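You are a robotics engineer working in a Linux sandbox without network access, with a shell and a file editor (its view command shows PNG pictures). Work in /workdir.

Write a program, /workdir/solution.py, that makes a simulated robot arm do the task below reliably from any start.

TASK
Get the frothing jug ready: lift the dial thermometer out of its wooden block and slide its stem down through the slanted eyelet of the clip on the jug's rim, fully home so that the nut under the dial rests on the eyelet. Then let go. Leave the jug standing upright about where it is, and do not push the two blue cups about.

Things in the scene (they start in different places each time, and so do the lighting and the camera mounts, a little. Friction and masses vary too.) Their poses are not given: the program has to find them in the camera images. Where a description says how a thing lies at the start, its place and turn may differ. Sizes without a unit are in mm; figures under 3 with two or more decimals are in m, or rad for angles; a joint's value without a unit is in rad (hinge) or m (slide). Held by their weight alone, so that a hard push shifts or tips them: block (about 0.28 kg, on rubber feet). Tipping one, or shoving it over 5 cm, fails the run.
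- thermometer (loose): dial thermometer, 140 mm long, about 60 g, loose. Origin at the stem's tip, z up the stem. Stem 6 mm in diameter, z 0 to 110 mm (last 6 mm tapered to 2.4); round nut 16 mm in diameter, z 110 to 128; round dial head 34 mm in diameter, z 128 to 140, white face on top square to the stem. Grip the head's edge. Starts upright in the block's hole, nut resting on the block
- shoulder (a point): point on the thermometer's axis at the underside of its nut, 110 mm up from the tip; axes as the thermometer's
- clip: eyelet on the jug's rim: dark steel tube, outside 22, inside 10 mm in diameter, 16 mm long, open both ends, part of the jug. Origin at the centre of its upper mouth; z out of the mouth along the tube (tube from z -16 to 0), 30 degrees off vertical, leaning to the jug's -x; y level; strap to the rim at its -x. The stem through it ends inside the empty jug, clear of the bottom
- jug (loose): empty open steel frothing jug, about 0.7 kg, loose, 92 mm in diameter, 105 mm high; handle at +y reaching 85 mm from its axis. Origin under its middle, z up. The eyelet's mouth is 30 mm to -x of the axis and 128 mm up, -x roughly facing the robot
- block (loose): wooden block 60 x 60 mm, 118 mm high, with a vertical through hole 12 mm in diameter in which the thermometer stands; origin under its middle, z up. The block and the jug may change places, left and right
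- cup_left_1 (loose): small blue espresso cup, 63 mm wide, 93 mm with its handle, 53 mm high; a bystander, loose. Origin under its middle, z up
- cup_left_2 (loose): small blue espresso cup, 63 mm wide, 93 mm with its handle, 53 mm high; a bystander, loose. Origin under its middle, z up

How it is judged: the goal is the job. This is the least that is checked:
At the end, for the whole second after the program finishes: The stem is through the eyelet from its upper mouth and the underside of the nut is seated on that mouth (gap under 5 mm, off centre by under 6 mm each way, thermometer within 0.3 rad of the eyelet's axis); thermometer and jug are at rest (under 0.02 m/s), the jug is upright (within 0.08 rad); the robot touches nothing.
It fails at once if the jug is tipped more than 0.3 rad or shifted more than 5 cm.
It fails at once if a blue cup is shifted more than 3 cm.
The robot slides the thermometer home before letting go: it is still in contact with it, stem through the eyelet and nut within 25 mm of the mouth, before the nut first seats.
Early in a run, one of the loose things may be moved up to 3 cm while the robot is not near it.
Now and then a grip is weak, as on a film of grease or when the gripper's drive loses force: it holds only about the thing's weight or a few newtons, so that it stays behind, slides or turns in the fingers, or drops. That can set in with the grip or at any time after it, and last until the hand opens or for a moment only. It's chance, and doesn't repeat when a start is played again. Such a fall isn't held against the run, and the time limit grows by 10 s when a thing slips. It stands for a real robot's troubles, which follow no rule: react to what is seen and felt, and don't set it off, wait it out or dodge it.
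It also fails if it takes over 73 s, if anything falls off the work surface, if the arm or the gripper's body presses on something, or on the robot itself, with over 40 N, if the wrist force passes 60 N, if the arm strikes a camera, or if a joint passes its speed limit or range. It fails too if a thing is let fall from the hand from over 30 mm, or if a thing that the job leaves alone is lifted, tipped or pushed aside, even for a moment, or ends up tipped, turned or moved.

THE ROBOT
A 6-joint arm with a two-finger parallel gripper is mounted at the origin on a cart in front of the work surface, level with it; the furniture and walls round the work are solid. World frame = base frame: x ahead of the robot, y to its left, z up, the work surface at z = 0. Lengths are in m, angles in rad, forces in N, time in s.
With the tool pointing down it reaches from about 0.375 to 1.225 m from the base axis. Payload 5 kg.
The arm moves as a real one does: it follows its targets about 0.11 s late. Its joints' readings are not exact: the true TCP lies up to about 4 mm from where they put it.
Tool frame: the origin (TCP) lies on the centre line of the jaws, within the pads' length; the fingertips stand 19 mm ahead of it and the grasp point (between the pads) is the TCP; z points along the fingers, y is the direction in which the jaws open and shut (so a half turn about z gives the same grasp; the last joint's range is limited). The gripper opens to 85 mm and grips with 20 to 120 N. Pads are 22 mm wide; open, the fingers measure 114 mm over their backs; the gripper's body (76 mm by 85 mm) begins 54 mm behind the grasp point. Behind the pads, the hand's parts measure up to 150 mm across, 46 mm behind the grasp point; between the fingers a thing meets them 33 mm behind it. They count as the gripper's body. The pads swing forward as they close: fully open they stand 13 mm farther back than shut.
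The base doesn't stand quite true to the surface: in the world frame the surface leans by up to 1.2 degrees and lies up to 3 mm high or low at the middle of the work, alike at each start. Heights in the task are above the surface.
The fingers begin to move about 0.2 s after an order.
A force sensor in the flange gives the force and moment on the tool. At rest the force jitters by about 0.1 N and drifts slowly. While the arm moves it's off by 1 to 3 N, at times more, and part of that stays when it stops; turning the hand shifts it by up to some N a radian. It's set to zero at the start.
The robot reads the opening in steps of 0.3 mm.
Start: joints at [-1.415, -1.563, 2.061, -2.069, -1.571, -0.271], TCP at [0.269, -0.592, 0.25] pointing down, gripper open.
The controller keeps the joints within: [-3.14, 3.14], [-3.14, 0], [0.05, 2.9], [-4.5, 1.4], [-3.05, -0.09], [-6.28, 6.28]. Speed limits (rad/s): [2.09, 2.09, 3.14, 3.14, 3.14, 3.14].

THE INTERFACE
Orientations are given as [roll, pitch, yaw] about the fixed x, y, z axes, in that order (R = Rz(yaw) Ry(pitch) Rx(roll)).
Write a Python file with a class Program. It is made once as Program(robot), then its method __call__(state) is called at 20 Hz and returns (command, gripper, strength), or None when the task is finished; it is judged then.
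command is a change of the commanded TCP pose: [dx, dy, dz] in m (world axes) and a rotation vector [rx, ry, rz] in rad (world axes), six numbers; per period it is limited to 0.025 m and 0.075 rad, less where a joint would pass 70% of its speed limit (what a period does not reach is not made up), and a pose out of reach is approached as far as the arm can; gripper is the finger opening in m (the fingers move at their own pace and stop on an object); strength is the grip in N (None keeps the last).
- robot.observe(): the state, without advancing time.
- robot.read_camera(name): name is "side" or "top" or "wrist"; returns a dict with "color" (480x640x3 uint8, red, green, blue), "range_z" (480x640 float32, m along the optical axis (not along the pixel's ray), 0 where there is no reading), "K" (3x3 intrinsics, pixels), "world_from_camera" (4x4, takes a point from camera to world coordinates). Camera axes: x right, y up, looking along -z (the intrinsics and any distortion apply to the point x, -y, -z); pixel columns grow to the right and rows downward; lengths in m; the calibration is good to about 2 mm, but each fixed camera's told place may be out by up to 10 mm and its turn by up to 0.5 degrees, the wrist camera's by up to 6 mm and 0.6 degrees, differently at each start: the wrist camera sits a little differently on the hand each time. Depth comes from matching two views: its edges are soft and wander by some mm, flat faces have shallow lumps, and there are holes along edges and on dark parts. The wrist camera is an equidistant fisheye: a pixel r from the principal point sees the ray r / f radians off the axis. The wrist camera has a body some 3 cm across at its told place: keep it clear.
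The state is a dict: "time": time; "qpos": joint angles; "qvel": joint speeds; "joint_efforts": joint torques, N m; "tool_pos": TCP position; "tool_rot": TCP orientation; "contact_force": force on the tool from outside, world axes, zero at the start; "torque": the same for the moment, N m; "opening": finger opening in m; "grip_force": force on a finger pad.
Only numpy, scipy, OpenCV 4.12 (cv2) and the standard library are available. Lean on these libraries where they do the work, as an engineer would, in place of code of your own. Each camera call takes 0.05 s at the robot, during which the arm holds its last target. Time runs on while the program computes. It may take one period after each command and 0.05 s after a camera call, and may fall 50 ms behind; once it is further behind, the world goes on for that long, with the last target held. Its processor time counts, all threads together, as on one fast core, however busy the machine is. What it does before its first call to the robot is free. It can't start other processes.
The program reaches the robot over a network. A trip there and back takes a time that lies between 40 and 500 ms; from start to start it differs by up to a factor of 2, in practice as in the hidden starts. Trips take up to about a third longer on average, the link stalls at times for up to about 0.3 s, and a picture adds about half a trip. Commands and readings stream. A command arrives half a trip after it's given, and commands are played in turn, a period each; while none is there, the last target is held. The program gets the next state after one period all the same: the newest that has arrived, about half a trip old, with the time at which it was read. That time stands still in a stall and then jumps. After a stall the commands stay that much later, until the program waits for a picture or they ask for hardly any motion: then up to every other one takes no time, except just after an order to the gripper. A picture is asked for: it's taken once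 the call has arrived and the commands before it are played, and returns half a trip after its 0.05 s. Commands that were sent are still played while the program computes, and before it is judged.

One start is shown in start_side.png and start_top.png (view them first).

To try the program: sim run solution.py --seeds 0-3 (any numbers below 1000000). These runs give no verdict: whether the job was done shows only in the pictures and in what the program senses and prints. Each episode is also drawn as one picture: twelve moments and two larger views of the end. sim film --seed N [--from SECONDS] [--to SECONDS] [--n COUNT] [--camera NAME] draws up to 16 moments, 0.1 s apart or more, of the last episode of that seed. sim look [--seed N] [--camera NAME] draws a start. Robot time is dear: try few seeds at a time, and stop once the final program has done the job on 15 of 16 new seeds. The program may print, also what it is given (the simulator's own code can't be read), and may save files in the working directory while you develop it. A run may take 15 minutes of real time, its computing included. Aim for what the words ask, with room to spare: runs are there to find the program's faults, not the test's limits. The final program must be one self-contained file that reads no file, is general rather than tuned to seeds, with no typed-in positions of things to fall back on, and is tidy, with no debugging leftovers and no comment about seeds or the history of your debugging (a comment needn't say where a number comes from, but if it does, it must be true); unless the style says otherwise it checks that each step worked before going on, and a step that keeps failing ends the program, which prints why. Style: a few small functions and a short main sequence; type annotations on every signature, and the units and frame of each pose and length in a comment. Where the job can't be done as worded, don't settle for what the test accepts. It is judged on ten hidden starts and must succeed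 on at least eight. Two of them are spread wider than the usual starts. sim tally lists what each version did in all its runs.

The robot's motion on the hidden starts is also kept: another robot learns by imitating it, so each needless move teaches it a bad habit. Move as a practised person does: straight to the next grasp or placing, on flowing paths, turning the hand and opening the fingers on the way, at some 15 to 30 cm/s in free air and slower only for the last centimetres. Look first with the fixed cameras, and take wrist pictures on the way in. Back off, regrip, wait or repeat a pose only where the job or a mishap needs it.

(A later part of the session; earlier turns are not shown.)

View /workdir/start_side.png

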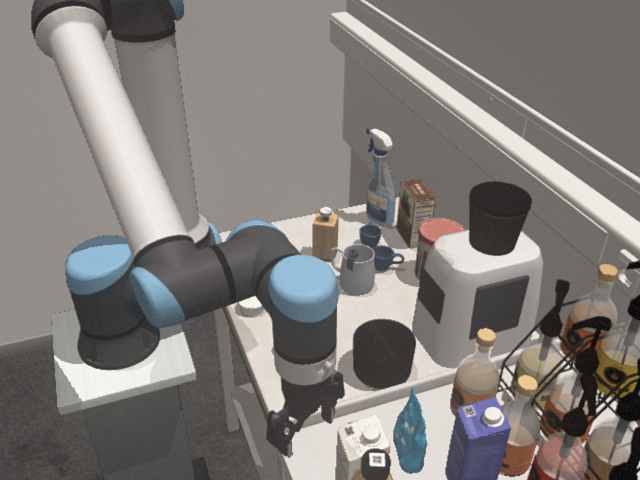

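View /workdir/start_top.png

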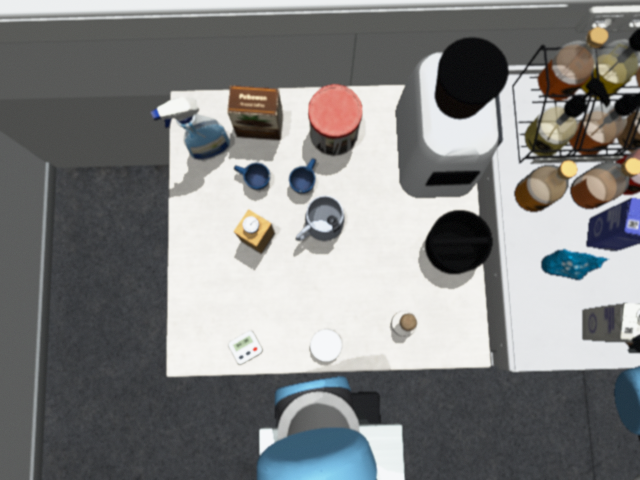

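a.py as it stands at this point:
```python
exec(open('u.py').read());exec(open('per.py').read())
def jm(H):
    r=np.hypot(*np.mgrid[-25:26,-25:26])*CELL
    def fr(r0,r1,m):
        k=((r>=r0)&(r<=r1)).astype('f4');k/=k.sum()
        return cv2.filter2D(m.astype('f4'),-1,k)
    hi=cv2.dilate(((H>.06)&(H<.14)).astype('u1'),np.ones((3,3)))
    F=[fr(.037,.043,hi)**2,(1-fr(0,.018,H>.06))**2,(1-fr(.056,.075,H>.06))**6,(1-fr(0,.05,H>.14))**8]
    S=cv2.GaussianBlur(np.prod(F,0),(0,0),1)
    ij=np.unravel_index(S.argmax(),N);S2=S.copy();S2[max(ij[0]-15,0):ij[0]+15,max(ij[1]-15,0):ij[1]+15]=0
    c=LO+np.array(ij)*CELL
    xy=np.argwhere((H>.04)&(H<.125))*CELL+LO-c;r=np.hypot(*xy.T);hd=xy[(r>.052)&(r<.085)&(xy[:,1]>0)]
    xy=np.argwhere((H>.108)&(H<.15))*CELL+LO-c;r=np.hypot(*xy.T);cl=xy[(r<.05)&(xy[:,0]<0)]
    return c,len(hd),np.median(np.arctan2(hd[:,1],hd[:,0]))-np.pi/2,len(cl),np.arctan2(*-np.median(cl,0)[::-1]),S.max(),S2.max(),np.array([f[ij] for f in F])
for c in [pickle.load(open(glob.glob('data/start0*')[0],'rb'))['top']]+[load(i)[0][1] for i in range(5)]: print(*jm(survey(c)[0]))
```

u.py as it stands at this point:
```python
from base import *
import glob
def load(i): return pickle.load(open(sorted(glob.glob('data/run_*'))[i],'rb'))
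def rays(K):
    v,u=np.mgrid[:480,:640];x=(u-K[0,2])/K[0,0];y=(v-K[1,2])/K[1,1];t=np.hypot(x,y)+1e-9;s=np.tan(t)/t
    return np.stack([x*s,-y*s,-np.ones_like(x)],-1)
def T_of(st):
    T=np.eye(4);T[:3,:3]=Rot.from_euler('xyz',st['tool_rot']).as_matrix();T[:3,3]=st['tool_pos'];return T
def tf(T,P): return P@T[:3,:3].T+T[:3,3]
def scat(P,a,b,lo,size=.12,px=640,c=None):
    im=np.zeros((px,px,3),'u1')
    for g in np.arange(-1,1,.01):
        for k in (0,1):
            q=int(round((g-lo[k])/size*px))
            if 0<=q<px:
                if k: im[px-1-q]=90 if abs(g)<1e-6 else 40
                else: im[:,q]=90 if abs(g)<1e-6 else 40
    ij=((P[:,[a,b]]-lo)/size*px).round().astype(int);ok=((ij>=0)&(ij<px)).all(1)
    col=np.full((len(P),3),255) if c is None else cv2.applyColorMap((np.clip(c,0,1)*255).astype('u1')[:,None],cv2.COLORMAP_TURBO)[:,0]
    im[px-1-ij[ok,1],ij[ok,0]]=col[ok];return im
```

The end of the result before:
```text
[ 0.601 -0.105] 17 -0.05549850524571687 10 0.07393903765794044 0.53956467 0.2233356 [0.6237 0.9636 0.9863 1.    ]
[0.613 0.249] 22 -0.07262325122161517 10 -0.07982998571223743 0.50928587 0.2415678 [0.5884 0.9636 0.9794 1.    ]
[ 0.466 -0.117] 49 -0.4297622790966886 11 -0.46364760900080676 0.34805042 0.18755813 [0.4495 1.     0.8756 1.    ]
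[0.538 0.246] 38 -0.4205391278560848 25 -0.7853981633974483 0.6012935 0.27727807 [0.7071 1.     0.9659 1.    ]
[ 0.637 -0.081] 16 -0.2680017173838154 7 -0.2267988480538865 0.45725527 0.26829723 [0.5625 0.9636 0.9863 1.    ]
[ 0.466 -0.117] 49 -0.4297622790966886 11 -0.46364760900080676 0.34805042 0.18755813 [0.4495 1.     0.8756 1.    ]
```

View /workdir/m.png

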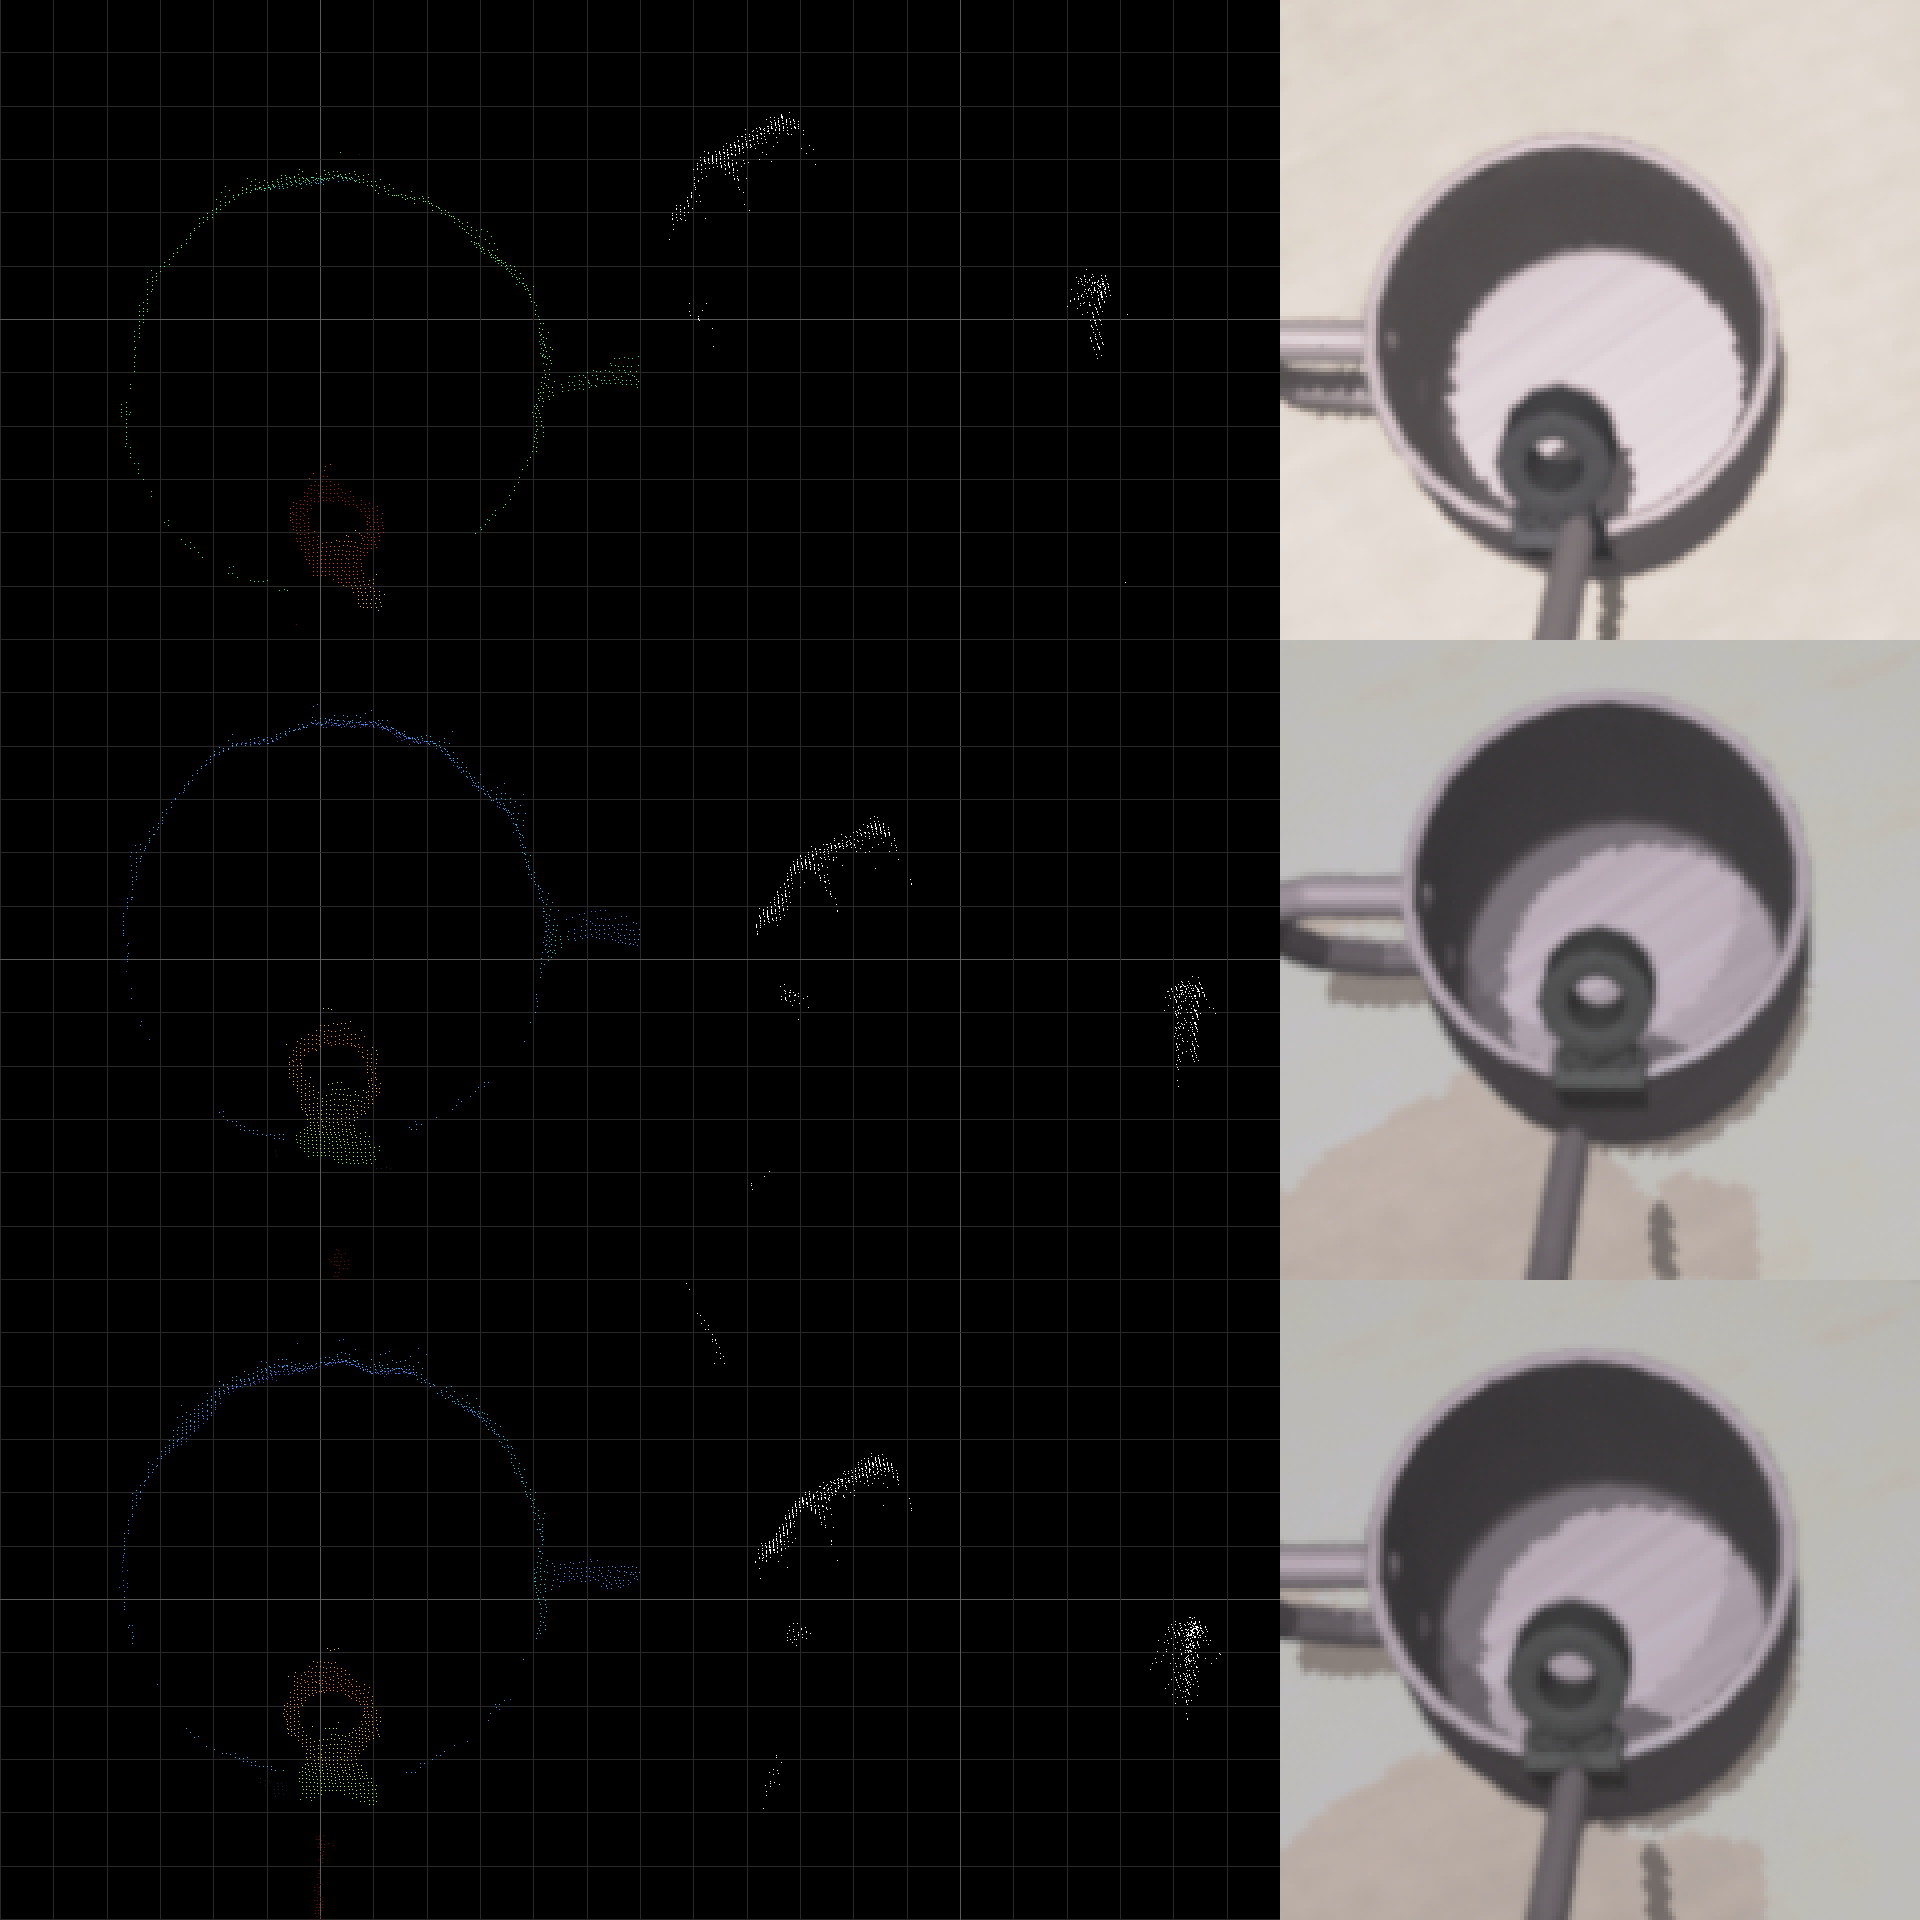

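```bash
cd /workdir; cat > solution.py <<'E'
"""Take the dial thermometer from its block and slide it home in the jug's eyelet.

Lengths are in m, angles in rad, forces in N. A pose is a 4x4 matrix. Frames:
  world   the robot's base; tool: as the robot defines it, with the wrist camera on its +x side
  probe   the thermometer: origin in the middle of its head, z towards the tip
  socket  the eyelet or the block's hole: origin in the mouth, z into the bore
  jug     origin under its middle, z up, handle at +y
"""
from collections.abc import Callable, Generator
from dataclasses import dataclass
from typing import Any

import cv2
import numpy as np
from numpy.typing import ArrayLike
from scipy.optimize import least_squares
from scipy.spatial.transform import Rotation, Slerp

Array = np.ndarray
Steps = Generator[Array, None, Any]  # yields one motion command per period

PERIOD = 0.05  # s
UP = np.array([0.0, 0.0, 1.0])  # world
FACE, SHOULDER, TIP = -0.006, 0.024, 0.134  # m along the probe's z
STEM = TIP - SHOULDER  # m
BLOCK_HEIGHT = 0.118  # m
RIM_RADIUS, RIM_HEIGHT = 0.0392, 0.105  # m, jug frame; the wall narrows towards the rim
CELL = 0.003  # m, side of a height map's cell
MAP_ORIGIN, MAP_SHAPE = np.array([0.24, -0.45]), (240, 300)  # world x, y in m; cells
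GRIP, OPEN = 28.0, 0.064  # N; m between the pads
FAST = 0.27  # m/s in free air
STANDOFF = 0.04  # m from the tip to a socket's mouth when the wrist camera looks at both


class Failure(Exception):
    """The job cannot go on."""


# ---------------------------------------------------------------- geometry

def pose(xyz: ArrayLike = (0, 0, 0), rpy: ArrayLike = (0, 0, 0)) -> Array:
    """Pose from a position (m) and roll, pitch, yaw (rad), both in the parent frame."""
    out = np.eye(4)
    out[:3, :3], out[:3, 3] = Rotation.from_euler("xyz", rpy).as_matrix(), xyz
    return out


def along(frame: Array, distance: float) -> Array:
    """The frame moved by a distance (m) along its own z."""
    return frame @ pose((0, 0, distance))


def apply(frame: Array, points: Array) -> Array:
    """Points (m) given in the frame, expressed in its parent."""
    return points @ frame[:3, :3].T + frame[:3, 3]


def local(frame: Array, points: Array) -> Array:
    """Points (m) given in the frame's parent, expressed in the frame."""
    return (points - frame[:3, 3]) @ frame[:3, :3]


def difference(start: Array, end: Array) -> Array:
    """Shift (m) and rotation vector (rad) from one pose to another, in their parent's axes."""
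    return np.r_[end[:3, 3] - start[:3, 3], Rotation.from_matrix(end[:3, :3] @ start[:3, :3].T).as_rotvec()]


def apart(start: Array, end: Array) -> tuple[float, float]:
    """Distance (m) and angle (rad) between two poses."""
    step = difference(start, end)
    return float(np.linalg.norm(step[:3])), float(np.linalg.norm(step[3:]))


def box_distance(across: Array, lengthwise: Array) -> Array:
    """Signed distance (m) from a rectangle, given how far (m) a point is beyond each pair of sides."""
    return np.hypot(np.maximum(across, 0), np.maximum(lengthwise, 0)) + np.minimum(np.maximum(across, lengthwise), 0)


def probe_distance(points: Array) -> Array:
    """Signed distance (m) of probe-frame points from the thermometer's head, nut and stem."""
    r, z = np.hypot(points[:, 0], points[:, 1]), points[:, 2]
    parts = ((0.017, FACE, -FACE), (0.008, -FACE, SHOULDER), (0.003, SHOULDER, TIP))
    return np.min([box_distance(r - radius, np.maximum(z0 - z, z - z1)) for radius, z0, z1 in parts], axis=0)


EYELET = pose((-0.030, 0, 0.128), (np.pi, -np.pi / 6, 0))  # socket in the jug frame


def jug_distance(points: Array) -> Array:
    """Distance (m) of jug-frame points from the upper wall, the eyelet and the handle's top."""
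    x, y, z = points.T
    wall = np.hypot(np.hypot(x, y) - RIM_RADIUS - 0.03 * (RIM_HEIGHT - z), np.maximum(z - RIM_HEIGHT, 0))
    handle = np.linalg.norm([x, np.maximum(0.045 - y, 0), np.maximum(z - RIM_HEIGHT, 0)], axis=0)
    u, v, w = local(EYELET, points).T
    tube = box_distance(abs(np.hypot(u, v) - 0.008) - 0.003, abs(w - 0.008) - 0.008)
    return np.min([wall, handle, abs(tube)], axis=0)


# ---------------------------------------------------------------- perception

def camera_points(picture: dict, fisheye: bool) -> Array:
    """Depth as camera-frame points (m); for the fisheye, without the smear along edges."""
    depth, k = picture["range_z"], picture["K"]
    keep = depth > 0
    if fisheye:
        spread = cv2.morphologyEx(cv2.medianBlur(depth, 3), cv2.MORPH_GRADIENT, np.ones((3, 3)))
        keep &= (spread < 10 * depth / k[0, 0]) & (depth < 0.7)
    rows, cols = np.nonzero(keep)
    x, y = (cols - k[0, 2]) / k[0, 0], (k[1, 2] - rows) / k[1, 1]
    angle = np.hypot(x, y) + 1e-9
    stretch = np.tan(angle) / angle if fisheye else 1.0
    return np.c_[x * stretch, y * stretch, -np.ones_like(x)] * depth[keep, None]


def densest(values: Array, width: float) -> float:
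    """Mean of the fullest window of the given width among the values."""
    if len(values) < 20:
        raise Failure("too few depth readings on a surface that should be in view")
    ordered = np.sort(values)
    counts = np.searchsorted(ordered, ordered + width) - np.arange(len(ordered))
    first = counts.argmax()
    return float(ordered[first:first + counts[first]].mean())


def mount_error(points: Array, opening: float) -> Array:
    """How far (m, tool frame) the fully open pads appear from where they are, in tool-frame points."""
    points = points[(abs(points[:, 0]) < 0.025) & (abs(points[:, 2] + 0.005) < 0.025)
                    & (abs(abs(points[:, 1]) - opening / 2) < 0.02)]
    middle = abs(points[:, 2] + 0.014) < 0.01
    y = densest(points[middle & (points[:, 1] < 0), 1], 0.0015) + opening / 2  # a pad's inner face
    on_pad = abs(abs(points[:, 1] - y) - opening / 2 - 0.003) < 0.003
    side = densest(points[middle & on_pad, 0], 0.0015)
    # Seen at a slant, the last 6 mm of the pads' sides are lost, so that they seem to end at the TCP.
    z = np.percentile(points[on_pad & (abs(points[:, 0] - side) < 0.0012), 2], 98)
    return np.array([side - 0.011, y, z])


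def fit_surface(points: Array) -> Array:
    """Pose of the work surface (world, z its normal, origin over the base) from world points."""
    points = points[(points[:, 0] > MAP_ORIGIN[0]) & (abs(points[:, 1]) < -MAP_ORIGIN[1])][::7]
    design, plane = np.c_[points[:, :2], np.ones(len(points))], np.zeros(3)
    for tolerance in (0.03, 0.012, 0.006):
        near = abs(points[:, 2] - design @ plane) < tolerance
        plane = np.linalg.lstsq(design[near], points[near, 2], rcond=None)[0]
    return pose((0, 0, plane[2]), (plane[1], -plane[0], 0))


def height_map(points: Array) -> Array:
    """Greatest height (m) in each cell, -1 where nothing is seen, from surface-frame points."""
    cells = np.rint((points[:, :2] - MAP_ORIGIN) / CELL).astype(int)
    inside = ((cells >= 0) & (cells < MAP_SHAPE)).all(axis=1)
    heights = np.full(MAP_SHAPE, -1.0)
    np.maximum.at(heights, tuple(cells[inside].T), points[inside, 2])
    return heights


def ring_share(mask: Array, inner: float, outer: float) -> Array:
    """For each cell, the share of set cells in a ring round it (radii in m)."""
    r = np.hypot(*np.mgrid[-25:26, -25:26]) * CELL
    kernel = ((r >= inner) & (r <= outer)).astype(np.float32)
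    return cv2.filter2D(mask.astype(np.float32), -1, kernel / kernel.sum())


def peak(score: Array, least: float, name: str) -> Array:
    """Surface-frame x, y (m) of a score map's best cell."""
    score = cv2.GaussianBlur(score, (0, 0), 1)
    if score.max() < least:
        raise Failure(f"cannot find the {name}")
    return MAP_ORIGIN + CELL * np.array(np.unravel_index(score.argmax(), MAP_SHAPE))


def spot_dial(heights: Array) -> Array:
    """Surface-frame x, y (m) of the dial that stands above the block."""
    return peak(ring_share(abs(heights - 0.148) < 0.016, 0, 0.014)
                * ring_share(abs(heights - BLOCK_HEIGHT) < 0.02, 0.022, 0.028)
                * (1 - ring_share(heights > 0.07, 0.052, 0.065)) ** 3, 0.25, "thermometer in its block")


def spot_jug(heights: Array) -> Array:
    """Rough jug pose in the surface frame: a hollow, free-standing ring with a handle."""
    tall = heights > 0.06
    wall = cv2.dilate((tall & (heights < 0.14)).astype(np.uint8), np.ones((3, 3)))
    centre = peak(ring_share(wall, 0.037, 0.043) ** 2 * (1 - ring_share(tall, 0, 0.018)) ** 2
                  * (1 - ring_share(tall, 0.056, 0.075)) ** 6 * (1 - ring_share(heights > 0.145, 0, 0.05)) ** 8,
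                  0.1, "jug")
    x, y = (np.argwhere(tall & (heights < 0.125)) * CELL + MAP_ORIGIN - centre).T
    handle = (abs(np.hypot(x, y) - 0.068) < 0.016) & (y > 0)
    if handle.sum() < 3:
        raise Failure("cannot find the jug's handle")
    return pose((*centre, 0), (0, 0, np.median(np.arctan2(-x[handle], y[handle]))))


def fit(points: Array, guess: Array, distance: Callable[[Array], Array], turns: list[int]) -> Array:
    """Refine a pose so that points in its parent frame lie on a shape, turning it about the listed axes."""
    def moved(params: Array) -> Array:
        rpy = np.zeros(3)
        rpy[turns] = params[3:] * 10
        return pose(params[:3], rpy)

    for gate in (0.012, 0.005, 0.003):  # m
        near = local(guess, points)
        near = near[abs(distance(near)) < gate]
        if len(near) < 30:
            break
        result = least_squares(lambda p: np.r_[distance(local(moved(p), near)), 0.1 * p], np.zeros(3 + len(turns)),
                               loss="soft_l1", f_scale=gate / 5, x_scale=0.001, ftol=1e-3, max_nfev=12)
        guess = guess @ moved(result.x)
    return guess


def thinned(points: Array, spacing: float) -> Array:
    """One of the points for each cube of the given side (m)."""
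    return points[np.unique(np.rint(points / spacing) @ [1e8, 1e4, 1], return_index=True)[1]]


def fit_jug(points: Array, surface: Array, guess: Array) -> Array:
    """World pose of the jug from the wrist camera's world points; it may have left the guess (world)."""
    near = local(guess, points)
    points = points[(np.hypot(near[:, 0], near[:, 1]) < 0.14) & (near[:, 2] > 0.05) & (near[:, 2] < 0.145)]
    jug = surface @ spot_jug(height_map(local(surface, points)))
    points = points[local(jug, points)[:, 2] > 0.085]
    jug = fit(points, jug, jug_distance, [2])
    near = local(jug, points)
    if np.sum((jug_distance(near) < 0.0015) & (near[:, 2] > 0.12)) < 60:
        raise Failure("cannot make out the eyelet")
    return jug


def fit_dial(points: Array, guess: Array) -> Array | None:
    """World pose of the probe standing in the block, from world points and a guess (world) good to 4 cm."""
    near = local(guess, points)
    near = near[(np.hypot(near[:, 0], near[:, 1]) < 0.06) & (abs(near[:, 2] - FACE) < 0.016)]
    if len(near) < 400:
        return None
    level = densest(near[:, 2], 0.003)
    face = near[abs(near[:, 2] - level) < 0.002, :2]
    face = face[np.linalg.norm(face - np.median(face, axis=0), axis=1) < 0.021]
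    centre, radius = cv2.minEnclosingCircle((face * 1000).astype(np.float32))  # mm
    return guess @ pose((*np.divide(centre, 1000), level - FACE)) if abs(radius - 17) < 3 else None


def fit_probe(points: Array, guesses: list[Array]) -> Array | None:
    """Probe pose that the points bear out best, starting from each guess; all in one frame (m)."""
    points = thinned(points, 0.0015)
    best, most = None, 120
    for guess in guesses:
        probe = fit(points, guess, probe_distance, [0, 1])
        near = local(probe, points)
        support = np.sum(abs(probe_distance(near)) < 0.001)
        if support > most:
            best, most = probe, support
    return best


def fit_held(points: Array, guess: Array) -> Array | None:
    """Probe pose in the tool frame from tool-frame points; it may have slid or swung from the guess."""
    reach = np.linalg.norm(points, axis=1)
    points = points[(abs(points[:, 1]) < 0.013) & (points[:, 2] > -0.024) & (reach < TIP + 0.01)]
    return fit_probe(points, [guess @ pose(rpy=(0, swing, 0)) for swing in (0, -0.35)])


# ---------------------------------------------------------------- the arm

class Arm:
    """Commanded pose, gripper orders and cameras."""

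    def __init__(self, robot: Any) -> None:
        self.robot = robot
        self.state = robot.observe()
        self.target = self.measured()  # commanded tool pose, world
        self.opening = self.state["opening"]  # m, as ordered
        picture = robot.read_camera("wrist")
        self.told_mount = np.linalg.inv(self.target) @ picture["world_from_camera"]  # camera in the tool frame
        error = mount_error(apply(self.told_mount, camera_points(picture, True)), self.opening)
        self.mount = pose(-error) @ self.told_mount  # the same, corrected by the pads

    def measured(self) -> Array:
        """Tool pose in the world, as last read."""
        return pose(self.state["tool_pos"], self.state["tool_rot"])

    def holding(self) -> bool:
        """Whether the pads stand as far apart as the thermometer's head is wide."""
        return 0.029 < self.state["opening"] < 0.036

    def overview(self) -> Array:
        """World points (m) from the top camera."""
        picture = self.robot.read_camera("top")
        return apply(picture["world_from_camera"], camera_points(picture, False))

    def look(self) -> tuple[Array, Array]:
        """Wrist camera points (m), in the world and in the tool frame."""
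        picture = self.robot.read_camera("wrist")
        self.state = self.robot.observe()
        if apart(self.target, self.measured())[0] > 0.005 and abs(self.state["qvel"]).max() < 0.05:
            self.target = self.measured()  # the controller dropped part of the last move
        in_tool = apply(self.mount, camera_points(picture, True))
        return apply(picture["world_from_camera"] @ np.linalg.inv(self.told_mount), in_tool), in_tool

    def glide(self, legs: list[tuple[Array, float]], stop: Callable[[], bool] = lambda: False) -> Steps:
        """Flow through (world tool pose, m/s) legs with rounded corners; False if stopped on the way."""
        poses, times = np.array([self.target] + [goal for goal, _ in legs]), [0.0]
        for start, (goal, speed) in zip(poses, legs):
            distance, angle = apart(start, goal)
            times.append(times[-1] + max(distance / speed, angle / 0.9, PERIOD))
        window = np.hanning(11)[1:-1]
        margin = len(window) - 1
        clock = np.clip(np.arange(1 - margin, np.ceil(times[-1] / PERIOD) + margin + 1) * PERIOD, 0, times[-1])
        places = np.array([np.interp(clock, times, poses[:, axis, 3]) for axis in range(3)]).T
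        turns = Slerp(times, Rotation.from_matrix(poses[:, :3, :3]))(clock)
        for i in range(len(clock) - margin):
            if stop():
                return False
            goal = pose(np.average(places[i:i + len(window)], axis=0, weights=window))
            goal[:3, :3] = turns[i:i + len(window)].mean(window).as_matrix()
            yield self.step_to(goal)
        return True

    def step_to(self, goal: Array) -> Array:
        """The command that makes a nearby world pose the target."""
        command, self.target = difference(self.target, goal), goal
        return command

    def hold_until(self, done: Callable[[], bool], limit: float) -> Steps:
        """Stand still until done, for at most limit seconds; whether it came true."""
        for _ in range(round(limit / PERIOD)):
            if done():
                return True
            yield np.zeros(6)
        return done()


# ---------------------------------------------------------------- the job

@dataclass
class Scene:
    """What is known of the things; poses and points in the world, m."""
    surface: Array
    jug: Array
    hole: Array  # the block's socket
    obstacles: Array  # tops of whatever stands on the surface


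def survey(arm: Arm) -> Scene:
    """Find the surface, the jug and the block with the top camera."""
    points = arm.overview()
    surface = fit_surface(points)
    heights = height_map(local(surface, points))
    hole = surface @ pose((*spot_dial(heights), BLOCK_HEIGHT), (np.pi, 0, 0))
    tops = np.c_[np.argwhere(heights > 0.02) * CELL + MAP_ORIGIN, heights[heights > 0.02]]
    return Scene(surface, surface @ spot_jug(heights), hole, thinned(apply(surface, tops), 0.012))


def tool_at(socket: Array, held: Array, gap: float) -> Array:
    """World tool pose that puts the held probe (tool frame) on a socket's axis, its nut gap (m) short of home."""
    return along(socket, -SHOULDER - gap) @ np.linalg.inv(held)


def clearance(tool: Array, camera: Array, obstacles: Array) -> float:
    """Least room (m) round the hand at a world pose; camera is its place (m) in the tool frame."""
    centres = np.array([camera, (0, 0.05, -0.05), (0, -0.05, -0.05), (0, 0, -0.1), (0, 0, -0.19)])
    radii = np.array([0.02, 0.028, 0.028, 0.045, 0.05])
    offsets = apply(tool, centres)[:, None] - obstacles
    offsets[..., 2] = np.maximum(offsets[..., 2], 0)  # things are solid below their tops
    return float((np.linalg.norm(offsets, axis=2) - radii[:, None]).min())


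def choose_grasp(arm: Arm, scene: Scene, probe: Array) -> Array:
    """Tool pose in the probe's frame that has room, turns the hand little and keeps the eyelet in reach."""
    def cost(grasp: Array) -> float:
        tool, entry = probe @ grasp, tool_at(scene.jug @ EYELET, np.linalg.inv(grasp), STEM + STANDOFF)
        wrist_radius = np.linalg.norm(along(entry, -0.27)[:2, 3])
        return (apart(arm.target, tool)[1] + 1.5 * apart(tool, entry)[1] + 40 * max(0.28 - wrist_radius, 0)
                + 200 * max(0.025 - clearance(tool, arm.mount[:3, 3], scene.obstacles), 0))

    return min((pose(rpy=(0, -lean, spin)) @ pose((0, 0, -0.002))
                for lean in (0.2, 0.35, 0.5) for spin in np.arange(-1.5, 1.6, 0.15)), key=cost)


def lost(arm: Arm) -> Callable[[], bool]:
    return lambda: not arm.holding()


def pick(arm: Arm, scene: Scene) -> Steps:
    probe = along(scene.hole, -SHOULDER)
    grasp = choose_grasp(arm, scene, probe)
    hover = along(probe, -0.055) @ grasp
    arm.opening = OPEN
    above = along(probe, -0.11) @ grasp
    above[:2, 3] += 0.15 * (arm.target - above)[:2, 3]
    yield from arm.glide([(above, FAST), (hover, FAST)])
    probe = fit_dial(arm.look()[0], probe)
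    if probe is None:
        raise Failure("no dial")
    scene.hole = along(probe, SHOULDER)
    yield from arm.glide([(along(probe, -0.025) @ grasp, 0.15), (probe @ grasp, 0.08)])
    arm.opening = 0.0
    yield from arm.hold_until(lambda: arm.state["grip_force"] > GRIP / 2 and arm.holding(), 1.5)
    return np.linalg.inv(grasp)


def job(arm: Arm) -> Steps:
    scene = survey(arm)
    held = yield from pick(arm, scene)
    ok = yield from arm.glide([(tool_at(scene.hole, held, STEM + 0.035), 0.2),
                          (tool_at(scene.jug @ EYELET, held, STEM + STANDOFF), FAST)], lost(arm))
    world, tool = arm.look()
    if not ok:
        yield from arm.hold_until(lambda: False, 1.5)
        arm.look(); arm.overview()
        raise Failure("lost")
    h0 = held; j0 = scene.jug
    held = fit_held(tool, held)
    scene.jug = fit_jug(world, scene.surface, scene.jug)
    print("held", difference(h0, held).round(4), "jug", difference(j0, scene.jug).round(4), scene.jug[:3, 3].round(3))
    eyelet = scene.jug @ EYELET
    rest = arm.state["contact_force"]
    push = lambda: (rest - arm.state["contact_force"]) @ eyelet[:3, 2]
    ok = yield from arm.glide([(tool_at(eyelet, held, STEM + 0.012), 0.1), (tool_at(eyelet, held, STEM - 0.006), 0.035),
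                               (tool_at(eyelet, held, 0.008), 0.1), (tool_at(eyelet, held, 0.002), 0.02), (tool_at(eyelet, held, -0.005), 0.004)],
                              lambda: push() > 4 or not arm.holding())
    print("stopped", not ok, "at", local(eyelet, apply(arm.measured() @ held, np.array([0, 0, SHOULDER]))).round(4), push(), arm.holding())
    back = arm.measured()
    arm.opening = OPEN
    yield arm.step_to(back)
    yield from arm.hold_until(lambda: arm.state["opening"] > 0.042, 1.5)
    yield from arm.glide([(along(arm.target, -0.07), 0.18)])
    world, _ = arm.look()
    seated = along(eyelet, -SHOULDER)
    p = fit_probe(world[np.linalg.norm(world - seated[:3, 3], axis=1) < 0.025], [seated])
    print("end", local(eyelet, along(p, SHOULDER)[:3, 3]).round(4), apart(p, seated))


class Program:
    def __init__(self, robot: Any) -> None:
        self.arm = Arm(robot)
        self.steps = job(self.arm)

    def __call__(self, state: dict) -> tuple[Array, float, float] | None:
        self.arm.state = state
        try:
            command = next(self.steps, None)
        except Failure as reason:
            print(f"Stopped: {reason}")
            return None
        return None if command is None else (command, self.arm.opening, GRIP)
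E
cat > wrap.txt <<'E'

import pickle as _pk, time as _tm
_P=Program
class _R:
    def __init__(s,r): s.r=r;s.pics=[]
    def observe(s): return s.r.observe()
    def read_camera(s,n):
        c=s.r.read_camera(n);c['name']=n;c['tag']='x';c['st']=s.r.observe();s.pics.append(c);return c
class Program(_P):
    def __init__(s,robot):
        s.rr=_R(robot);s.log=[];s.id=_tm.time_ns();super().__init__(s.rr)
    def __call__(s,st):
        s.log.append((st,s.arm.target.copy() if hasattr(s,'arm') else None));c=None
        try:
            c=super().__call__(st);return c
        finally:
            if c is None:
                _pk.dump((s.rr.pics,s.log),open(f'/workdir/data/run_{s.id}.pkl','wb'));print('log',s.id)
E
cat > dev.sh <<'E'
cat solution.py wrap.txt $2 > dev.py; sim run dev.py --seeds $1 | grep -v -e 'drawn' -e printed: | sed 's/(forces smoothed.*limit)//'
E
cat > a.py <<'E'
from u import load,T_of
from solution import *
import time
np.set_printoptions(precision=4,suppress=True)
o=[]
def proj(p,W,P):
    q=local(W,P);r=np.hypot(q[:,0],q[:,1]);t=np.arctan2(r,-q[:,2])/r;K=p['K'];return np.c_[K[0,2]+K[0,0]*t*q[:,0],K[1,2]-K[1,1]*t*q[:,1]]
a=np.linspace(0,6.28,30);circ=lambda r,z:np.c_[r*np.cos(a),r*np.sin(a),z+0*a]
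for i,k in ((0,-1),(2,4),(2,5),(4,4),(4,5)):
    pics,log=load(i);p=pics[k];t=pics[1];P=apply(t['world_from_camera'],camera_points(t,False));S=fit_surface(P);H=height_map(local(S,P));j=S@spot_jug(H);spot_dial(H)
    t0=time.time();W=p['world_from_camera'];P=apply(W,camera_points(p,True));J=fit_jug(P,S,j);t1=time.time()
    M=np.linalg.inv(T_of(pics[0]['st']))@pics[0]['world_from_camera'];e=mount_error(apply(M,camera_points(pics[0],True)),.0854);M=pose(-e)@M
    h=fit_held(apply(M,camera_points(p,True)),pose(rpy=(0,.25,0)));print(e,(J@EYELET)[:3,3],difference(j,J),None if h is None else difference(np.eye(4),h),t1-t0,time.time()-t1)
    im=cv2.resize(p['color'][...,::-1],None,fx=5,fy=5,interpolation=cv2.INTER_CUBIC)
    q=[proj(p,W,apply(J@EYELET,np.r_[circ(.011,0),circ(.005,0)])),proj(p,W,apply(J,circ(RIM_RADIUS,.105)))]
    if h is not None: q.append(proj(p,M,apply(h,np.r_[circ(.017,FACE),np.c_[0*a,0*a,np.linspace(.03,TIP,30)]])))
    for u in np.vstack(q): cv2.circle(im,tuple(((u+.5)*5).astype(int)),1,(0,0,255),-1)
    o.append(im[300:2050,1100:1800])
cv2.imwrite('m.png',cv2.resize(np.hstack(o),None,fx=.57,fy=.57,interpolation=cv2.INTER_AREA))
E
OMP_NUM_THREADS=1 python3 a.py
```

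View /workdir/m.png

```text
[-0.0029 -0.0036 -0.004 ] [0.5787 0.2464 0.13  ] [-0.0029 -0.0073  0.0014  0.0001  0.0002 -0.0218] None 0.07746386528015137 0.029459714889526367
[-0.0004  0.0004 -0.0041] [0.5071 0.2707 0.1325] [-0.0061  0.0083  0.0042  0.      0.0001 -0.0196] [-0.0002 -0.     -0.004  -0.0047  0.2261  0.0005] 0.08246326446533203 0.058200836181640625
[-0.0004  0.0004 -0.0041] [0.5077 0.2703 0.1325] [-0.0054  0.0081  0.0042  0.      0.     -0.0115] [-0.0003  0.0002 -0.004  -0.0028  0.2267  0.0003] 0.07279515266418457 0.06513309478759766
[0.0002 0.0002 0.0026] [ 0.4439 -0.1046  0.1205] [ 0.0037 -0.0017 -0.0007  0.      0.0001 -0.016 ] [ 0.0014  0.0002  0.0015  0.007   0.2264 -0.0008] 0.06679058074951172 0.05935811996459961
[0.0002 0.0002 0.0026] [ 0.4441 -0.1049  0.1208] [ 0.004  -0.0018 -0.0004  0.      0.0001 -0.0098] [ 0.0015  0.0002  0.0015  0.0065  0.2234 -0.0007] 0.06919503211975098 0.08939313888549805
```

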